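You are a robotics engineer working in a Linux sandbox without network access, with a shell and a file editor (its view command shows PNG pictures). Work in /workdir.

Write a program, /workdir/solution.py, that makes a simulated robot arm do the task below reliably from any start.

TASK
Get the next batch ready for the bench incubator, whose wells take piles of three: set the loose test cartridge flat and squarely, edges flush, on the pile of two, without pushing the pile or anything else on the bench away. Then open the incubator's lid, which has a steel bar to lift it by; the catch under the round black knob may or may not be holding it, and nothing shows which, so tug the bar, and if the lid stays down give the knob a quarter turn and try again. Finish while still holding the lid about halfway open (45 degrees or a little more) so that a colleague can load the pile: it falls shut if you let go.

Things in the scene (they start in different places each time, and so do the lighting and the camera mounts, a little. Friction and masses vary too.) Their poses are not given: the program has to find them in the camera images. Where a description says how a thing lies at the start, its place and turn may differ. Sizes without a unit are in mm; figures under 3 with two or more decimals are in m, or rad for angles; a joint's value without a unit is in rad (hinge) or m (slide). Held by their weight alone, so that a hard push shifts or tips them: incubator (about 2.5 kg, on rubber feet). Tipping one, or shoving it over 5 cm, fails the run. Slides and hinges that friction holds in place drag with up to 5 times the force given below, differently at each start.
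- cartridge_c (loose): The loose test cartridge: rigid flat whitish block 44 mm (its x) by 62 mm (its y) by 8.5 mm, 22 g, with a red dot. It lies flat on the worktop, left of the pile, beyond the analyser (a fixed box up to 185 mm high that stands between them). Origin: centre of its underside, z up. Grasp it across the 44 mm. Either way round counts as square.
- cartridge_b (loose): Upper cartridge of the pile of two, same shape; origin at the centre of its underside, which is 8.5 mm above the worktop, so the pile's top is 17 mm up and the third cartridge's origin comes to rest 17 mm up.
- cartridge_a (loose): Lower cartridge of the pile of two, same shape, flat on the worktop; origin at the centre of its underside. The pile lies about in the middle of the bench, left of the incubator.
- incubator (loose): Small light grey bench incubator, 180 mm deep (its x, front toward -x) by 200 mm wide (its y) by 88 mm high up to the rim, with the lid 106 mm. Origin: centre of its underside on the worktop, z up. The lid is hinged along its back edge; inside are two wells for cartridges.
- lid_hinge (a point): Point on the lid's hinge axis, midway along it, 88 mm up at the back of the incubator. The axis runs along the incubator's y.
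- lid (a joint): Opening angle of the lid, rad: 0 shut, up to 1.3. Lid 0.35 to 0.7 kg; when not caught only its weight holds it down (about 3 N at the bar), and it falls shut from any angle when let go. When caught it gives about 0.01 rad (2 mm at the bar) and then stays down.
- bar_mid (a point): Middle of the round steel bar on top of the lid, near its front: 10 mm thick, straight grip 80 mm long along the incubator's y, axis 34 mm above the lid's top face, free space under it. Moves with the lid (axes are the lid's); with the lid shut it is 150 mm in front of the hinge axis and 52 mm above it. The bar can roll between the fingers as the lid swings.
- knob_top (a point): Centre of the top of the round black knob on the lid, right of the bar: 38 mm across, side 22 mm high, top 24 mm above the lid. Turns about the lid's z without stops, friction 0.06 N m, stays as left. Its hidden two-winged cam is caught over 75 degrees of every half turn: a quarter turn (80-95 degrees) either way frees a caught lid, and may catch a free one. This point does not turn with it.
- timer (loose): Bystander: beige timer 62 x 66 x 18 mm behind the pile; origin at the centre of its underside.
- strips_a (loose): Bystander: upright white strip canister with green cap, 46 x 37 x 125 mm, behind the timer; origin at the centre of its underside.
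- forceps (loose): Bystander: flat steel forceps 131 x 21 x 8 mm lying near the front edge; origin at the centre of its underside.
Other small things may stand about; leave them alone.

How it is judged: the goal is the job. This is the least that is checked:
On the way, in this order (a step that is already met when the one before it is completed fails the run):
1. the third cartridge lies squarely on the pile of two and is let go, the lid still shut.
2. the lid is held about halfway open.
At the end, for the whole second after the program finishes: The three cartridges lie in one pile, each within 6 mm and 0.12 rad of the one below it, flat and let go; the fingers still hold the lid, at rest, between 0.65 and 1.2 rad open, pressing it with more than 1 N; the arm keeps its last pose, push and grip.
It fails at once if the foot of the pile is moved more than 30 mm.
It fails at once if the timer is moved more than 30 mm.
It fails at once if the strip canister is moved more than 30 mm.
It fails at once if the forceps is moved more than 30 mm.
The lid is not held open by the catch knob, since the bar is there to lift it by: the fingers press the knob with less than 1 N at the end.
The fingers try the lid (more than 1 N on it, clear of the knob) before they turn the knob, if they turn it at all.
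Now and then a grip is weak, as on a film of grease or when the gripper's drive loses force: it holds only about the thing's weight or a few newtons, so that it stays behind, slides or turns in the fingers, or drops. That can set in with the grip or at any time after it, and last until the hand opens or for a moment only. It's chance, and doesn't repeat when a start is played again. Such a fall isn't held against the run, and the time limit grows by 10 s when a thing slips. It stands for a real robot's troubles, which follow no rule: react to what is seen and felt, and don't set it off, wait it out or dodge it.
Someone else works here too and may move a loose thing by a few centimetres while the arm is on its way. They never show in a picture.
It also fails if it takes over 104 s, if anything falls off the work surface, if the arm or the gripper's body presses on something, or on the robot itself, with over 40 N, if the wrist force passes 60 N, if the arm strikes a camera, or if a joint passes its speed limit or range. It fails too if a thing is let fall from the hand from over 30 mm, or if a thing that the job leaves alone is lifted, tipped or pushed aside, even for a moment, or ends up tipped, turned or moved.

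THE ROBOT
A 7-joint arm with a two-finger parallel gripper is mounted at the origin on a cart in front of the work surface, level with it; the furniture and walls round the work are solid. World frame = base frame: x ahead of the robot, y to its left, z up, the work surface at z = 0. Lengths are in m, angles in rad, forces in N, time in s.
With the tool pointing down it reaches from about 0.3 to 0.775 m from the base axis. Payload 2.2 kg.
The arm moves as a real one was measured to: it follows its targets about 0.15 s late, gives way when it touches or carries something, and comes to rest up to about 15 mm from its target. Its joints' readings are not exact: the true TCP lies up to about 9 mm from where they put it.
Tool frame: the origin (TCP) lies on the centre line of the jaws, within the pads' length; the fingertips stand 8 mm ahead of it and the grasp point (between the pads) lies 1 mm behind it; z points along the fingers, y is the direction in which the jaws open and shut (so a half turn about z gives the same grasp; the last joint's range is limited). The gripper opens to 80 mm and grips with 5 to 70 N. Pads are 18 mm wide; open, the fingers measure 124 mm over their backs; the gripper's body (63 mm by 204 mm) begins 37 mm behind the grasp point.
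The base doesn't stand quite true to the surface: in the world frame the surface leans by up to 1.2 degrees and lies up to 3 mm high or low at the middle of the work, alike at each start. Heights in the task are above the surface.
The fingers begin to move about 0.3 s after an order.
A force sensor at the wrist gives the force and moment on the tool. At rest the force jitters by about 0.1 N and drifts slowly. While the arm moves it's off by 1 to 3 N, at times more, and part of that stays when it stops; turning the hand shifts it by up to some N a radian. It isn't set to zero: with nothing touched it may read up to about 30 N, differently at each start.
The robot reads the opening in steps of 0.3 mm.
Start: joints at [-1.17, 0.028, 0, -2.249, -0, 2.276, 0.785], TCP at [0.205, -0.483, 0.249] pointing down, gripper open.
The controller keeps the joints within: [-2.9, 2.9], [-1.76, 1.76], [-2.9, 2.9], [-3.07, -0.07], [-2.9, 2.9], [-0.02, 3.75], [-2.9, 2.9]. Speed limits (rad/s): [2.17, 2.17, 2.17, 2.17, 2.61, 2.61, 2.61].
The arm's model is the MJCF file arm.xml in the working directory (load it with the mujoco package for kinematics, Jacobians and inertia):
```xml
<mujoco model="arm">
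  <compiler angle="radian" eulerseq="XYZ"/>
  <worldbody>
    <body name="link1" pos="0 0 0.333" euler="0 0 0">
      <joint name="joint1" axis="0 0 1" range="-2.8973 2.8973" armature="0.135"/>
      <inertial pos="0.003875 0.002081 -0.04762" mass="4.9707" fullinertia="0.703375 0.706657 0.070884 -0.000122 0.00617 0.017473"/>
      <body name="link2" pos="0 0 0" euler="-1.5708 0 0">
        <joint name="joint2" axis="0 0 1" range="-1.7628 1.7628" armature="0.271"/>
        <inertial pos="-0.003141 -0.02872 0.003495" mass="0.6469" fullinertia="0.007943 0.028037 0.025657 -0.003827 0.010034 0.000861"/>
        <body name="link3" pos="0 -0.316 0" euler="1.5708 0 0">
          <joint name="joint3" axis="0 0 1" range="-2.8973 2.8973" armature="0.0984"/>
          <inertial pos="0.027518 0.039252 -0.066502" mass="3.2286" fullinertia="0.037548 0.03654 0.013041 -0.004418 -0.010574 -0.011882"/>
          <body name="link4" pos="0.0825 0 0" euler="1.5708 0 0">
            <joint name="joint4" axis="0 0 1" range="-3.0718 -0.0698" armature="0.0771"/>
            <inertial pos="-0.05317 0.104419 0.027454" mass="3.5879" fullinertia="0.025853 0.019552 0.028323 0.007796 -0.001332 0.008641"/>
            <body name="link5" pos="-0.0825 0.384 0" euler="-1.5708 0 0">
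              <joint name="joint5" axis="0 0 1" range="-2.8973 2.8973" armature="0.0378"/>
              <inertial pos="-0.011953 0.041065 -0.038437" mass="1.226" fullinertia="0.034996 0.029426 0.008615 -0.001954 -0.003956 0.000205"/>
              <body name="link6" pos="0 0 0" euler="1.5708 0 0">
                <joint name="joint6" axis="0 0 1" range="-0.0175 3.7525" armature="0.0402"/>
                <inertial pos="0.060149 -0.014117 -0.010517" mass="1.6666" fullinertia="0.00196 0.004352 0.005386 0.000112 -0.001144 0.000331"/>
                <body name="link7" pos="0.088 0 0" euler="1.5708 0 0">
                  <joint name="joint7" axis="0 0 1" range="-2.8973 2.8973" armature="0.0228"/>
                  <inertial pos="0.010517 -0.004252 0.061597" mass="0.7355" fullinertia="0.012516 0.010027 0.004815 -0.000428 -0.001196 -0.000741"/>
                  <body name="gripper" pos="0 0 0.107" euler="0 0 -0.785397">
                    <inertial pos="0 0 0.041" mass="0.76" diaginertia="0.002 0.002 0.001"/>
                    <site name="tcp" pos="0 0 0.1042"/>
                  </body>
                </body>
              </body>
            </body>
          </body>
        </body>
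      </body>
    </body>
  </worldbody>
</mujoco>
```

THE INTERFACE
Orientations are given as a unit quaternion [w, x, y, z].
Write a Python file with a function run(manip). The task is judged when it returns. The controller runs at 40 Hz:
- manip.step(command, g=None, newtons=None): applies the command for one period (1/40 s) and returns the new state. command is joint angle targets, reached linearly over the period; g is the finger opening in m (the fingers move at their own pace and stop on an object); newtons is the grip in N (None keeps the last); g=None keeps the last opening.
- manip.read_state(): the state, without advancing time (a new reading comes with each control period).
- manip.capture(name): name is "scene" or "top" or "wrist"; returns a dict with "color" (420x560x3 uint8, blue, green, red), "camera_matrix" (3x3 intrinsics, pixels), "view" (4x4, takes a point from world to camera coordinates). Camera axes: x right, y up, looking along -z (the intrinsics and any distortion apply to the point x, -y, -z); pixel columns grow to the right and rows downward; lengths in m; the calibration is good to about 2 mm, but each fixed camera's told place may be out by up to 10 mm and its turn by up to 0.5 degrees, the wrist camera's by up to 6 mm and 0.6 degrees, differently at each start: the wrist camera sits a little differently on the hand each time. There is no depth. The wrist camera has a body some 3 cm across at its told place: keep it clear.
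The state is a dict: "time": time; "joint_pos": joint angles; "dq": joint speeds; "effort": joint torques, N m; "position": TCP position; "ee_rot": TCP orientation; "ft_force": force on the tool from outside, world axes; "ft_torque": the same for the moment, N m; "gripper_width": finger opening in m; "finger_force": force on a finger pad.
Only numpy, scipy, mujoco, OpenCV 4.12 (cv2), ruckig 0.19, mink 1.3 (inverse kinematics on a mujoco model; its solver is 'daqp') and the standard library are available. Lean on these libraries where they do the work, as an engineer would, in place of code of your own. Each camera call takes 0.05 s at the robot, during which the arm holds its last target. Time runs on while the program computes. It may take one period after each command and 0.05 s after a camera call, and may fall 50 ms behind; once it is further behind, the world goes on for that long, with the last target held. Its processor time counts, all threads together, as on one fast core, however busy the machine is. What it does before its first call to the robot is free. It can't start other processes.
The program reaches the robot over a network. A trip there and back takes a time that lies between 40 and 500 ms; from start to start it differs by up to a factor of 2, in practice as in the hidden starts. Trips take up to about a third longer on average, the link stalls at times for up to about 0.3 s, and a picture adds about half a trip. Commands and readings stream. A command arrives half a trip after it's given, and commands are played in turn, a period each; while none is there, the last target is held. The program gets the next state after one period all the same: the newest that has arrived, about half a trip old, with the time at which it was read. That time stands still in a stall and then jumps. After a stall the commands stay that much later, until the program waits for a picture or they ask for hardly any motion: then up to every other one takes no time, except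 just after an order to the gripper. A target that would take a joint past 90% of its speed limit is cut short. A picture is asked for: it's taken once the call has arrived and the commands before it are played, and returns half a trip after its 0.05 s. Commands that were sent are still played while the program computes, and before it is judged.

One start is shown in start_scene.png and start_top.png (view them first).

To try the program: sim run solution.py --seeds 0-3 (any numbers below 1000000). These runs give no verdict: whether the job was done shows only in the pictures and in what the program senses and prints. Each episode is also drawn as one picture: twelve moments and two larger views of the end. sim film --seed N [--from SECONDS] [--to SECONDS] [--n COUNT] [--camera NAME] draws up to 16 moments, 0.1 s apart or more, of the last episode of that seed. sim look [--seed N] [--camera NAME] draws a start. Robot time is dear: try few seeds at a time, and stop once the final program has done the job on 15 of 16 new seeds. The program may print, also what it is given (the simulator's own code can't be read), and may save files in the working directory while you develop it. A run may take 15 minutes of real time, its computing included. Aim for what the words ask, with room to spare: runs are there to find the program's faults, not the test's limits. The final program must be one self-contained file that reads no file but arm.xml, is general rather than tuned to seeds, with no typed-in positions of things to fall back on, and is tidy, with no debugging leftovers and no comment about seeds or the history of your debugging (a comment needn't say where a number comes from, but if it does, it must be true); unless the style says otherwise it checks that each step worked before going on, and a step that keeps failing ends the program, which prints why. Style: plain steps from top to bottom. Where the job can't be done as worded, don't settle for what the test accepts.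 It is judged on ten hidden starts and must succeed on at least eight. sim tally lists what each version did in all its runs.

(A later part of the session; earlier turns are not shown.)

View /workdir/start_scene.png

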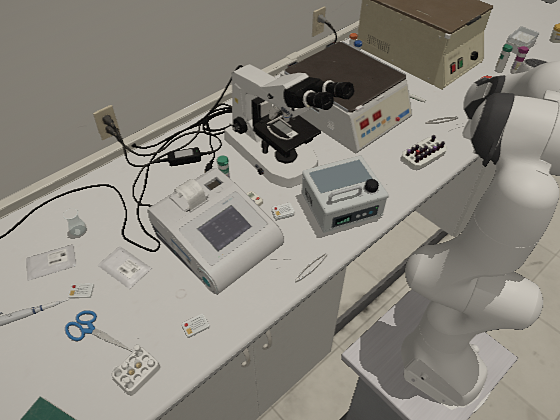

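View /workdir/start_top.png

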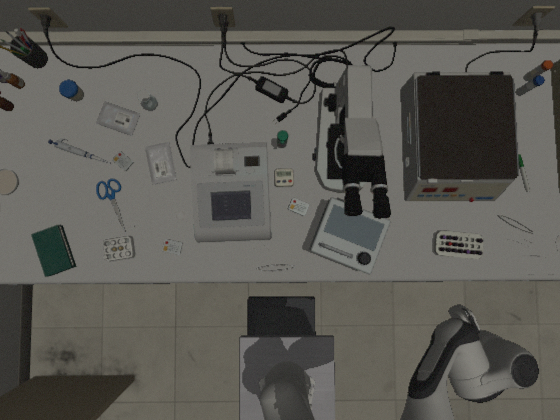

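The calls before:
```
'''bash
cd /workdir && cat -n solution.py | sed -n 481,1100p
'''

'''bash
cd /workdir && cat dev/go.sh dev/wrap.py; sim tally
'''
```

```text
   481	
   482	    @property
   483	    def hand(self):
   484	        result = pose(self.state["position"])
   485	        result[:3, :3] = Rotation.from_quat(self.state["ee_rot"], scalar_first=True).as_matrix()
   486	        return result
   487	
   488	    @property
   489	    def width(self):
   490	        return self.state["gripper_width"]
   491	
   492	    @property
   493	    def gripping(self):
   494	        return self.state["finger_force"] > self.grip / 4
   495	
   496	    def stiffness(self):
   497	        self.world.config.update(self.q)
   498	        jacobian = self.world.config.get_frame_jacobian("gripper", "body")
   499	        return self.JOINT_SPRINGS + jacobian.T * self.FLANGE_SPRINGS @ jacobian
   500	
   501	    def tick(self):
   502	        lead = np.linalg.solve(self.stiffness(), self.trim + self.FRICTION * self.sense)
   503	        self.state = self.manip.step(self.q + lead, self.opening, self.grip)
   504	
   505	    def wait(self, seconds):
   506	        """Hold still for so long by the robot's own clock, which outlasts a stall of the link."""
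   507	        end = self.state["time"] + seconds
   508	        while self.state["time"] < end:
   509	            self.tick()
   510	
   511	    def force(self):
   512	        """The wrist force, averaged over a moment."""
   513	        readings = []
   514	        for _ in range(5):
   515	            self.tick()
   516	            readings.append(self.state["ft_force"])
   517	        return np.mean(readings, axis=0)
   518	
   519	    def follow(self, path, speed, until=lambda: False):
   520	        """Run along the path. Returns True if until() cut it short."""
   521	        ask = ruckig.InputParameter(1)
   522	        ask.target_position, ask.max_velocity = [path.length], [speed]
   523	        ask.max_acceleration, ask.max_jerk = [0.8], [4.0]
   524	        profile = ruckig.Trajectory(1)
   525	        ruckig.Ruckig(1).calculate(ask, profile)
   526	        for t in np.arange(DT, profile.duration + DT, DT):
   527	            self.target = path.at(profile.at_time(t)[0][0] / path.length)
   528	            step = self.world.ik(self.target, self.q) - self.q
   529	            step /= max(1, abs(step).max() / (1.6 * DT))
   530	            self.sense = np.clip(self.sense + step / 0.001, -1, 1)
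   531	            self.q = self.q + step
   532	            if speed < 0.03:
   533	                self.wait(DT / 5)   # feeling the way: no step without a fresh reading
   534	            else:
   535	                self.tick()
   536	            if until():
   537	                return True
   538	        return False
   539	
   540	    def move(self, goal, speed=0.2, until=lambda: False):
   541	        return self.follow(route(self.target, goal), speed, until)
   542	
   543	    def travel(self, goal, lane=None, speed=0.35, until=lambda: False):
   544	        """Go to the goal by the lowest clear route: straight, or along a lane at a given x."""
   545	        (x0, y0, z0), (x1, y1, z1) = self.target[:3, 3], goal[:3, 3]
   546	        options = [] if lane else [(0, route(self.target, goal))]
   547	        for x, z in product([lane] if lane else [min(x0, x1), 0.38], (0.08, 0.11, 0.14, 0.18, 0.23)):
   548	            vias = [(x0, y0, max(z, z0)), (min(x, x0), y0, z), (x, (y0 + y1) / 2, z), (min(x, x1), y1, z),
   549	                    (x1, y1, max(z, z1))]
   550	            path = route(self.target, goal, vias)
   551	            options.append((0.2 * path.length + z, path))
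   552	        path = cheapest(options, lambda p: self.world.path_crowding(p, self.q))
   553	        return self.follow(path, speed, until)
   554	
   555	    def touch_down(self, goal, speed=0.012):
   556	        """Move slowly to the goal. Returns True if something bore up against the hand before it."""
   557	        rest = self.force()[2]
   558	
   559	        def touched():
   560	            return self.state["ft_force"][2] - rest > 1.5
   561	
   562	        stopped = self.move(goal, speed, touched)
   563	        self.wait(0.35)
   564	        return stopped or touched()
   565	
   566	    def settle(self, tolerance=0.5 * MM):
   567	        """Bring the measured pose to the target. Returns a picture taken at rest there."""
   568	        for corrections_left in (3, 2, 1, 0):
   569	            picture = self.look(0.45)
   570	            shift, turn = gap(self.hand, self.target)
   571	            if not corrections_left or (norm(shift) < tolerance and norm(turn) < 12 * tolerance):
   572	                break
   573	            error = self.q - self.state["joint_pos"]
   574	            self.trim += self.stiffness() @ error
   575	            self.sense = np.where(abs(error) > 0.0007, np.sign(error), self.sense)
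   576	        if norm(shift) > 6 * MM:
   577	            raise Failed("something keeps the arm from its target")
   578	        return picture
   579	
   580	    def jaws(self, opening):
   581	        """Open or shut the fingers and wait until they stand still. Returns their width."""
   582	        self.opening = opening
   583	        start, deadline = self.width, self.state["time"] + 2
   584	        while self.state["time"] < deadline:
   585	            before = self.width
   586	            self.wait(0.12)
   587	            begun = abs(self.width - start) > 1 * MM or abs(self.width - opening) < 2 * MM
   588	            if begun and abs(self.width - before) < 0.4 * MM:
   589	                break
   590	        return self.width
   591	
   592	    def capture(self, camera):
   593	        shot = self.manip.capture(camera)
   594	        self.state = self.manip.read_state()
   595	        return Picture(shot["color"], shot["camera_matrix"], shot["view"], self.hand)
   596	
   597	    def calibrate(self):
   598	        """Find how the wrist camera really sits on the hand from where it sees the open pads."""
   599	        picture = self.capture("wrist")
   600	        self.told_mount = inv(picture.view @ picture.hand)
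   601	        picture = picture._replace(view=inv(self.told_mount))
   602	        near, _ = search(picture, PAD_MARKS, np.eye(4), 3, x=(9 * MM, 19), y=(8 * MM, 17), z=(9 * MM, 13))
   603	        pads = fit(picture, PAD_MARKS, near, (1e4, 1e4, 100))
   604	        if pads is None:
   605	            raise Failed("the wrist camera does not show the finger pads")
   606	        self.mount = inv(pads) @ self.told_mount
   607	
   608	    def look(self, pause=0.35):
   609	        self.wait(pause)
   610	        picture = self.capture("wrist")
   611	        hand = inv(self.told_mount @ picture.view)
   612	        return picture._replace(view=inv(hand @ self.mount), hand=hand)
   613	
   614	    def viewpoint(self, thing, posture, depths, drop=lambda depth: -0.1 * depth):
   615	        """A clear pose near the posture from which the wrist camera shows the thing, drop(depth)
   616	        below the middle of its picture. Near depths and small changes of posture come first."""
   617	        options = []
   618	        for depth, aside, tilt, lean in product(depths, (0, 0.25), (0, 15, 30), (0, -15)):
   619	            hand = posture @ pose(x=-tilt, y=lean)
   620	            in_hand = apply(self.mount, np.array([[aside * depth, -drop(depth), -depth]]))[0]
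   621	            hand[:3, 3] = thing[:3, 3] - hand[:3, :3] @ in_hand
   622	            if hand[2, 3] > thing[2, 3] + 0.035:
   623	                options.append((depth + 0.2 * aside + (tilt - lean) / 300, hand))
   624	        return cheapest(options, lambda hand: self.world.crowding(hand))
   625	
   626	
   627	# ---------------------------------------------------------------- the cartridge
   628	
   629	def span(grasp):
   630	    """How wide the cartridge is between the jaws."""
   631	    return abs(grasp[:3, 1]) @ (0.044, 0.062, 0)
   632	
   633	
   634	def way_round(world, loose, grasp):
   635	    """The loose cartridge's frame, taken the way round that suits the grasp, and its crowding."""
   636	    frames = loose, loose @ pose(z=180)
   637	    best = cheapest([(abs(wrist_heading(f @ grasp) - 100) / 400, f) for f in frames], lambda f: world.crowding(f @ grasp))
   638	    return best, world.crowding(best @ grasp)
   639	
   640	
   641	def choose_grasp(world, present=None):
   642	    """The hand's pose in the cartridge's frame that has room at both ends of the carry. It is across
   643	    the 44 mm unless the hand would not fit. The present grasp is kept while it will do."""
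   644	    options = [] if present is None else [(-1.5, present)]
   645	    for (turn, dislike), lean, shift in product(((90, 0), (270, 0.3), (180, 3), (0, 3.3)),
   646	                                                (0, 12, -12, 22, -22, 32), (0, 8, -8, 15, -15)):
   647	        lowest_corner = 8 * np.cos(np.radians(lean)) + 9 * abs(np.sin(np.radians(lean)))
   648	        grasp = pose(z=turn) @ pose([shift * MM, 0, (1.5 + lowest_corner) * MM - THICKNESS], x=180, y=lean)
   649	        if abs(shift) < 10 or span(grasp) < 0.05:
   650	            options.append((dislike + (lean / (45 if lean > 0 else 35)) ** 2 + (shift / 30) ** 2, grasp))
   651	
   652	    def cost(grasp):
   653	        hand = world.things["pile"] @ grasp
   654	        return (2 * way_round(world, world.things["loose"], grasp)[1]
   655	                + 2 * world.crowding(raised(hand, THICKNESS)) + world.crowding(raised(hand, 0.035)))
   656	
   657	    return cheapest(options, cost)
   658	
   659	
   660	def find_loose(robot):
   661	    """Look for the loose cartridge where it is thought to be, from further off if need be."""
   662	    guess, pile = robot.world.things["loose"], robot.world.things["pile"]
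   663	    posture = pose(z=90 + np.clip(heading(alike(guess, np.eye(4))), -45, 45), x=180)
   664	    for depths in ((0.21, 0.25), (0.32, 0.36)):
   665	        robot.travel(robot.viewpoint(guess, posture, depths))
   666	        picture = robot.look()
   667	        for level in (-THICKNESS, THICKNESS):       # on the worktop, or on the pile
   668	            for found in see_cartridges(picture, pose([*guess[:2, 3], pile[2, 3] + level]), 0.6 * depths[0]):
   669	                is_pile = distance(found, pile) < 0.025 and found[2, 3] < pile[2, 3] + THICKNESS / 2
   670	                if not is_pile and norm(found[:2, 3]) < REACH:
   671	                    return robot.world.sighted("loose", levelled(found))
   672	    raise Failed("the loose cartridge is nowhere to be seen")
   673	
   674	
   675	def see_held(picture, expected):
   676	    """The cartridge's pose in the hand, or None if it is not near the expected one."""
   677	    for found in see_cartridges(picture, picture.hand @ expected, 0.06):
   678	        change = alike(inv(picture.hand @ expected) @ found, np.eye(4))
   679	        if norm(change[:2, 3]) < 15 * MM and abs(change[2, 3]) < 8 * MM:
   680	            return expected @ levelled(change)
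   681	    return None
   682	
   683	
   684	def pick_up(robot, loose, grasp):
   685	    """Grip and lift the cartridge. Returns its pose in the hand, or None with the hand open."""
   686	    wide = robot.opening = span(grasp) + 0.018
   687	    robot.travel(raised(loose @ grasp, 0.03))
   688	    found = see_cartridges(robot.settle(1.5 * MM), loose, 0.07)
   689	    if not found or distance(found[0], loose) > 0.01:
   690	        return None
   691	    hand = alike(levelled(found[0]), loose) @ grasp
   692	    robot.move(raised(hand, 0.011))
   693	    robot.settle(0.8 * MM)
   694	    if robot.touch_down(hand, 0.02):
   695	        robot.move(raised(robot.hand, 1.5 * MM))
   696	        robot.wait(0.3)
   697	    hand = robot.target
   698	    if abs(robot.jaws(0) - span(grasp)) < 3 * MM:
   699	        robot.move(raised(hand, 0.02), 0.08)
   700	        held = see_held(robot.look(), inv(grasp))
   701	        if held is not None and robot.width > 0.04:
   702	            slid = grasp @ held
   703	            if slid[2, 3] > -2.5 * MM and slope(slid) < 6 and robot.gripping:
   704	                return held
   705	        if robot.width > 0.04:
   706	            robot.touch_down(hand, 0.02)
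   707	        else:
   708	            robot.move(raised(hand, 0.03))
   709	    robot.jaws(wide)
   710	    robot.move(raised(hand, 0.04))
   711	    return None
   712	
   713	
   714	def lower(robot, hand):
   715	    """Lower the held cartridge until it bears, at or just below the given pose of the hand."""
   716	    if not robot.touch_down(raised(hand, -1.5 * MM), 0.009):
   717	        robot.touch_down(raised(hand, -6 * MM), 0.006)
   718	
   719	
   720	def let_go(robot):
   721	    robot.jaws(robot.width + 0.012)
   722	    robot.move(raised(robot.target, 0.025), 0.1)
   723	
   724	
   725	def pile_viewpoint(robot, grasp):
   726	    """A pose of the hand, in the pile's frame, that shows the pile past the end of the held cartridge."""
   727	    pile = robot.world.things["pile"]
   728	    corners = apply(inv(grasp @ robot.mount), np.array(block(-22, 22, -31, 31, -8.5, 0)) * MM)
   729	    end = min(corners[:, 1] / corners[:, 2])
   730	    return inv(pile) @ robot.viewpoint(pile, pile @ grasp, (0.15, 0.17, 0.2, 0.24), lambda depth: end * depth - 0.038)
   731	
   732	
   733	def find_pile(robot, viewpoint, lane=None, until=lambda: False):
   734	    """Look at the pile, and again if it was not where it was thought to be.
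   735	    Returns its pose, or None if until() cut the way short."""
   736	    pile = robot.world.things["pile"]
   737	    for _ in range(TRIES):
   738	        if robot.travel(pile @ viewpoint, lane, 0.22 if lane else 0.35, until):
   739	            return None
   740	        lane = None
   741	        found = [c for c in see_cartridges(robot.look(), pile, 0.1) if abs(c[2, 3] - pile[2, 3]) < 0.018]
   742	        if not found:
   743	            pile = pose(-0.025 * robot.target[:3, 0] * (1, 1, 0)) @ pile    # behind the held one, perhaps
   744	            continue
   745	        expected, pile = pile, robot.world.sighted("pile", alike(levelled(found[0]), pile))
   746	        if distance(expected, pile) < 0.025:
   747	            return pile
   748	    raise Failed("the pile is nowhere to be seen")
   749	
   750	
   751	def rehearse(robot, grasp):
   752	    """With the hand empty, see the pile from where it will be seen with the cartridge held, then from
   753	    just above the place of setting down. The difference takes out the errors of the joints' readings.
   754	    Returns the grasp (another if it had no room), the viewpoint and the correction for that view."""
   755	    robot.opening = 0.08
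   756	    for _ in range(TRIES):
   757	        viewpoint = pile_viewpoint(robot, grasp)
   758	        pile = find_pile(robot, viewpoint)
   759	        planned, grasp = grasp, choose_grasp(robot.world, grasp)
   760	        if grasp is not planned:
   761	            continue
   762	        robot.follow(route(robot.target, raised(pile @ grasp, 0.022), [raised(pile @ grasp, 0.05)[:3, 3]]), 0.2)
   763	        near = see_cartridges(robot.settle(4 * MM), pile, 0.06)
   764	        robot.move(raised(pile @ grasp, 0.045))
   765	        if near and distance(near[0], pile) < 9 * MM:
   766	            return grasp, viewpoint, inv(pile) @ alike(levelled(near[0]), pile)
   767	    raise Failed("the pile cannot be made out from close by")
   768	
   769	
   770	def line_up(robot, seat, held, dropped):
   771	    """Bring the held cartridge to rest just above the seat, by where it now sits in the hand.
   772	    Returns its pose in the hand, or None if that is lost."""
   773	    for height in (0.025, 0.008, 0.008):
   774	        robot.move(raised(seat @ inv(held), height), 0.12, dropped)
   775	        before, held = held, see_held(robot.settle() if height < 0.01 else robot.look(0.1), held)
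   776	        if dropped() or held is None:
   777	            return None
   778	        if height < 0.01 and distance(before, held) < 0.6 * MM:
   779	            break
   780	    return held
   781	
   782	
   783	def lies_squarely(picture, pile):
   784	    expected = raised(pile, THICKNESS)
   785	    found = see_cartridges(picture, expected, 0.1)
   786	    if not found:
   787	        return False
   788	    error = inv(expected) @ alike(found[0], expected)
   789	    print(f"the cartridge lies {norm(error[:2, 3]) / MM:.1f} mm and {abs(heading(error)):.1f} degrees off the pile")
   790	    return norm(error[:2, 3]) < 2.5 * MM and abs(error[2, 3]) < 4 * MM and abs(heading(error)) < 2.5 and slope(error) < 6
   791	
   792	
   793	def stack_cartridge(robot):
   794	    """Step 1: set the loose cartridge squarely on the pile."""
   795	    world = robot.world
   796	    grasp, viewpoint, correction = rehearse(robot, choose_grasp(world))
   797	    lane = world.things["analyser"][0, 3] - 0.175   # over bare worktop, where a fallen cartridge can be fetched
   798	
   799	    def dropped():
   800	        return robot.width < 0.035
   801	
   802	    for _ in range(TRIES + 1):
   803	        # Pick it up, by another grasp if it lies where the planned one has no room.
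   804	        find_loose(robot)
   805	        planned, grasp = grasp, choose_grasp(world, grasp)
   806	        if grasp is not planned:
   807	            grasp, viewpoint, correction = rehearse(robot, grasp)
   808	            find_loose(robot)
   809	        if span(grasp) > 0.05:
   810	            print("the hand has no room across the 44 mm; gripping across the 62 mm")
   811	        loose, _ = way_round(world, world.things["loose"], grasp)
   812	        held = pick_up(robot, loose, grasp)
   813	        if held is None:
   814	            print("the cartridge moved or did not come up well; trying again")
   815	            continue
   816	
   817	        # Carry it over and line it up.
   818	        pile = find_pile(robot, viewpoint, lane if distance(loose, world.things["pile"]) > 0.15 else None, dropped)
   819	        seen_from = robot.target
   820	        if pile is not None:
   821	            seat = raised(pile @ correction, THICKNESS)
   822	            held = line_up(robot, seat, held, dropped)
   823	        if dropped():
   824	            print("the cartridge slipped out of the fingers; fetching it")
   825	            world.put("loose", pose([*robot.hand[:2, 3], THICKNESS]))
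   826	            robot.opening = 0.064
   827	            robot.move(raised(robot.target, 0.02))
   828	            continue
   829	        if held is None:
   830	            print("the cartridge turned in the fingers; putting it down to grip it afresh")
   831	            robot.move(raised(robot.target, 0.03))
   832	            robot.travel(raised(loose @ grasp, 0.05), lane, 0.22)
   833	            if not robot.touch_down(raised(loose @ grasp, 0.005), 0.02):
   834	                lower(robot, loose @ grasp)
   835	            let_go(robot)
   836	            continue
   837	
   838	        # Set it down, and check it from where the pile was seen.
   839	        lower(robot, seat @ inv(held))
   840	        let_go(robot)
   841	        robot.move(seen_from)
   842	        if lies_squarely(robot.look(), pile):
   843	            return
   844	        world.put("loose", seat)
   845	    raise Failed("the cartridge could not be set squarely on the pile")
   846	
   847	
   848	# ---------------------------------------------------------------- the lid
   849	
   850	def swung(lid, degrees):
   851	    return lid @ pose(HINGE, y=degrees) @ pose(-HINGE)
   852	
   853	
   854	def bar_hand(lid, grasp, degrees):
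   855	    """The hand's pose with the lid open so far. It keeps its posture and lets the bar roll."""
   856	    return pose(gap(lid @ pose(BAR), swung(lid, degrees) @ pose(BAR))[0]) @ lid @ grasp
   857	
   858	
   859	def lid_angle(hand, lid, grasp):
   860	    """How far open the lid is, in degrees, going by the hand that holds its bar."""
   861	    (x0, _, z0), (x1, _, z1) = BAR - HINGE, (inv(lid) @ hand @ inv(grasp) @ pose(BAR))[:3, 3] - HINGE
   862	    return np.degrees(np.arctan2(z1, -x1) - np.arctan2(z0, -x0))
   863	
   864	
   865	def swing(robot, lid, grasp, end, speed, until):
   866	    """Move the hand along the bar's arc to the given angle."""
   867	    start = lid_angle(robot.target, lid, grasp)
   868	    length = norm(BAR - HINGE) * np.radians(abs(end - start)) + 1e-6
   869	    return robot.follow(Path(lambda u: bar_hand(lid, grasp, start + u * (end - start)), length), speed, until)
   870	
   871	
   872	def choose_bar_grasp(robot, lid):
   873	    """The hand's pose in the lid's frame that stays clear while the lid opens."""
   874	    options = [(((tilt - 20) / 60) ** 2 + (lean / 60) ** 2 + (shift / 0.06) ** 2,
   875	                pose(BAR + (0, shift, 0), z=90, x=180 - tilt, y=lean) @ pose([0, 0, 2 * MM]))
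   876	               for tilt, lean, shift in product((0, 10, 20, 30, 38), (0, 15, -15, 28, -28, 38, -38), (0, 0.025, -0.02))]
   877	
   878	    def cost(grasp):
   879	        robot.world.put("lid", swung(lid, OPEN_ANGLE))
   880	        total = robot.world.crowding(bar_hand(lid, grasp, OPEN_ANGLE), grasping=True)
   881	        robot.world.put("lid", lid)
   882	        for hand in (lid @ grasp, backed_off(lid @ grasp, 0.045)):
   883	            total += robot.world.crowding(hand, robot.world.config.q, grasping=True)
   884	        return total
   885	
   886	    return cheapest(options, cost)
   887	
   888	
   889	def find_lid(robot, guess):
   890	    for _ in range(TRIES):
   891	        robot.travel(robot.viewpoint(guess @ pose([-0.01, 0, 0]), guess @ pose(z=90, x=165), (0.25, 0.28)))
   892	        lid = see_lid(robot.look(), guess)
   893	        if lid is not None and slope(lid) < 6:
   894	            lid = robot.world.sighted("lid", levelled(lid))
   895	            robot.world.put("incubator", lid)
   896	            return lid
   897	        guess = guess @ pose([-0.01, 0.01, 0])
   898	    raise Failed("the wrist camera does not show the shut lid")
   899	
   900	
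   901	def reach_for_bar(robot, lid, grasp):
   902	    """Put the open jaws round the bar. Returns the lid's pose as corrected by a closer look."""
   903	    robot.opening = 0.036
   904	    robot.travel(backed_off(lid @ grasp, 0.045))
   905	    seen, clearness = search(robot.look(0.2), LID_MARKS, lid, 2, x=(9 * MM, 37), y=(9 * MM, 10))
   906	    if clearness > 0.15:
   907	        lid = lid @ pose([(inv(lid) @ seen)[0, 3], 0, 0])
   908	    robot.move(lid @ grasp, 0.1)
   909	    robot.settle(1.5 * MM)
   910	    return lid
   911	
   912	
   913	def tug(robot, lid, grasp):
   914	    """Grip the bar and pull, less hard than would tip the incubator. Returns "free", "caught" or "slipped"."""
   915	    rest = robot.force()
   916	    if abs(robot.jaws(0) - 0.01) > 3 * MM:
   917	        return "slipped"
   918	    opening_way = lid[:3, :3] @ np.cross((0, 1, 0), BAR - HINGE) / norm(BAR - HINGE)
   919	    shut = lid_angle(robot.hand, lid, grasp)
   920	
   921	    def pull(force):
   922	        return (rest - force) @ opening_way
   923	
   924	    def risen():
   925	        return lid_angle(robot.hand, lid, grasp) - shut > 2.5
   926	
   927	    for _ in range(TRIES):
   928	        swing(robot, lid, grasp, 12, 0.009, lambda: risen() or pull(robot.state["ft_force"]) > 8)
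   929	        if not risen():
   930	            robot.wait(0.3)
   931	        if robot.width < 6 * MM:
   932	            break
   933	        if risen():
   934	            return "free"
   935	        if pull(robot.force()) > 8:
   936	            return "caught"
   937	    return "slipped"
   938	
   939	
   940	def lift_lid(robot, lid, grasp):
   941	    """Swing the lid open and hold it. Returns whether the fingers still have the bar."""
   942	    def lost():
   943	        return not 8 * MM < robot.width < 13 * MM
   944	
   945	    aim = OPEN_ANGLE + 1.5      # the arm gives way by about that much
   946	    for _ in range(3):
   947	        swing(robot, lid, grasp, aim, 0.06, lost)
   948	        robot.wait(0.7)
   949	        short = OPEN_ANGLE - lid_angle(robot.hand, lid, grasp)
   950	        if lost() or abs(short) < 1:
   951	            break
   952	        aim += np.clip(short, -4, 4)
   953	    robot.wait(0.3)
   954	    return not lost() and robot.gripping and 46 < lid_angle(robot.hand, lid, grasp) < 58
   955	
   956	
   957	def leave_bar(robot, lid, grasp):
   958	    """Let go of the bar and draw back, having lowered the lid if it is still held."""
   959	    def lost():
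   960	        return robot.width < 6 * MM
   961	
   962	    if not lost():
   963	        swing(robot, lid, grasp, 0, 0.06, lost)
   964	    robot.jaws(0.036)
   965	    robot.move(backed_off(robot.target, 0.045))
   966	
   967	
   968	def turn_knob(robot, lid):
   969	    """Give the knob a quarter turn, through the angles at which the fingers miss the bar."""
   970	    knob = lid @ pose(KNOB, z=55)
   971	    robot.opening = 0.06
   972	    robot.travel(knob @ pose([0, 0, 0.03], x=180))
   973	    seen, clearness = search(robot.look(), KNOB_MARKS, knob @ pose(z=17), 2, x=(12 * MM, 25), y=(12 * MM, 25))
   974	    if clearness < 0.4:
   975	        raise Failed("the wrist camera does not show the knob")
   976	    knob[:3, 3] = seen[:3, 3]
   977	    start, end = (knob @ pose([0, 0, -9 * MM], z=turn, x=180) for turn in (0, 89))
   978	    robot.follow(route(robot.target, start, [raised(start, 0.035)[:3, 3]]), 0.1)
   979	    robot.settle(1.2 * MM)
   980	    robot.grip = 30.0
   981	    if abs(robot.jaws(0) - 0.038) < 4 * MM:
   982	        robot.move(end, 0.25)
   983	        robot.wait(0.3)
   984	    else:
   985	        print("the fingers missed the knob")
   986	    robot.grip = 20.0
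   987	    robot.jaws(0.054)
   988	    robot.move(raised(robot.target, 0.04))
   989	
   990	
   991	def open_lid(robot):
   992	    """Step 2: tug the bar, free the catch if it holds, and keep the lid halfway open."""
   993	    lid = find_lid(robot, robot.world.things["lid"])
   994	    grasp = choose_bar_grasp(robot, lid)
   995	    for _ in range(TRIES + 2):
   996	        lid = reach_for_bar(robot, lid, grasp)
   997	        outcome = tug(robot, lid, grasp)
   998	        if outcome == "free" and lift_lid(robot, lid, grasp):
   999	            print(f"holding the lid at {lid_angle(robot.hand, lid, grasp):.0f} degrees")
  1000	            return
  1001	        leave_bar(robot, lid, grasp)
  1002	        if outcome == "caught":
  1003	            print("the lid is caught; turning the knob")
  1004	            turn_knob(robot, lid)
  1005	        else:
  1006	            print("the bar slipped out of the fingers; trying again")
  1007	            lid = find_lid(robot, lid)
  1008	    raise Failed("the lid could not be opened")
  1009	
  1010	
  1011	def run(manip):
  1012	    robot = Robot(manip)
  1013	    try:
  1014	        robot.calibrate()
  1015	        for name, frame in survey(robot.capture("top")).items():
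  1016	            robot.world.put(name, frame)
  1017	        stack_cartridge(robot)
  1018	        open_lid(robot)
  1019	    except Failed as reason:
  1020	        print("stopped:", reason)
```

```text
cd /workdir; cat solution.py dev/wrap.py $3 > dev/logged.py; sim run dev/logged.py --seeds $1 > dev/out.txt 2>&1
while IFS= read -r l; do echo "$l"; if [ -n "$2" ]; then f=$(echo "$l" | grep -o 'data/run_[0-9]*'); [ -n "$f" ] && cat $f.txt; fi; done < dev/out.txt; true

# ---- dev logging
import pickle as _pk, time as _tm, traceback as _tb
np.set_printoptions(precision=1,suppress=True,linewidth=200)
_L=dict(states=[],pics=[],events=[]);_R=[]
def _f(v):
    if isinstance(v,np.ndarray) and v.shape==(4,4): return '[%s %s]'%(v[:3,3]*1000,Rotation.from_matrix(v[:3,:3]).as_euler('xyz',degrees=True))
    if isinstance(v,(list,tuple)) and not isinstance(v,Picture): return ' '.join(map(_f,v))
    if isinstance(v,dict): return ' '.join(k+_f(x) for k,x in v.items() if k in('loose','pile','lid'))
    return '' if isinstance(v,Picture) else str(round(v,4) if isinstance(v,float) else v)
def _spy(o,n):
    get=(lambda:o[n]) if isinstance(o,dict) else (lambda:getattr(o,n));f=get()
    def g(*a,**k):
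        r=f(*a,**k);R=_R[0];e=gap(R.target,R.hand)
        x=''
        if n in('settle','touch_down','jaws','tug','lift_lid'): x='err %s %s F %s w %.1f ff %.1f'%(e[0]*1000,e[1]*1000,R.state['ft_force']-_L.get('f0',0),R.width*1000,R.state['finger_force'])
        if n=='settle': _L['f0']=R.state['ft_force'].copy();x+=' trim %s'%R.trim
        if n=='calibrate': x=_f(inv(R.told_mount)@R.mount)
        line='%5.1f p%d %s %s %s'%(R.state['time'],len(_L['pics'])-1,n,_f(r) if r is not None or not x else '',x);_L['events'].append(line);return r
    if isinstance(o,dict): o[n]=g
    else: setattr(o,n,g)
for _n in 'survey see_cartridges see_held see_lid choose_grasp choose_bar_grasp tug lift_lid turn_knob pick_up rehearse reach_for_bar'.split(): _spy(globals(),_n)
for _n in 'settle touch_down jaws calibrate travel'.split(): _spy(Robot,_n)
_i=Robot.__init__;_t=Robot.tick;_lk=Robot.look;_c=Robot.capture
def _init(s,m): _R.append(s);_i(s,m)
def _tick(s): _t(s);_L['states'].append((s.state,s.target[:3,3].copy(),s.q.copy(),s.opening))
def _cap(s,n): p=_c(s,n);_L['pics'].append(tuple(p));return p
def _look(s,*a): p=_lk(s,*a);_L['pics'][-1]=tuple(p);return p
Robot.__init__=_init;Robot.tick=_tick;Robot.capture=_cap;Robot.look=_look
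_run=run
def run(manip):
    try: _run(manip)
    except Exception: print(_tb.format_exc())
    finally:
        n='data/run_%d'%(_tm.time()*1000);_L['mount']=_R[0].mount;_pk.dump(_L,open(n+'.pkl','wb'));open(n+'.txt','w').write('\n'.join(_L['events'])+'\n');print('log',n)
version 1, dev/grab.py: 14 runs, on seeds 0-13; peak wrist force 0 N, highest fall 0 mm, largest shift of a thing to be left alone 0 mm
version 2, dev/survey.py: 1 runs, on seeds 0; peak wrist force 6 N, highest fall 0 mm, largest shift of a thing to be left alone 0 mm
version 3, dev/survey2.py: 1 runs, on seeds 0; peak wrist force 14 N, highest fall 0 mm, largest shift of a thing to be left alone 0 mm
version 4, dev/logged.py: 1 runs, on seeds 0; peak wrist force 7 N, highest fall 0 mm, largest shift of a thing to be left alone 0 mm
version 5, dev/logged.py: 3 runs, on seeds 1-3; peak wrist force 19 N, highest fall 0 mm, largest shift of a thing to be left alone 0 mm
version 6, dev/logged.py: 4 runs, on seeds 6-9; peak wrist force 13 N, highest fall 0 mm, largest shift of a thing to be left alone 0 mm
version 7, dev/p.py: 1 runs, on seeds 0; peak wrist force 8 N, highest fall 0 mm, largest shift of a thing to be left alone 0 mm
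The program as it stands hasn't run.
```

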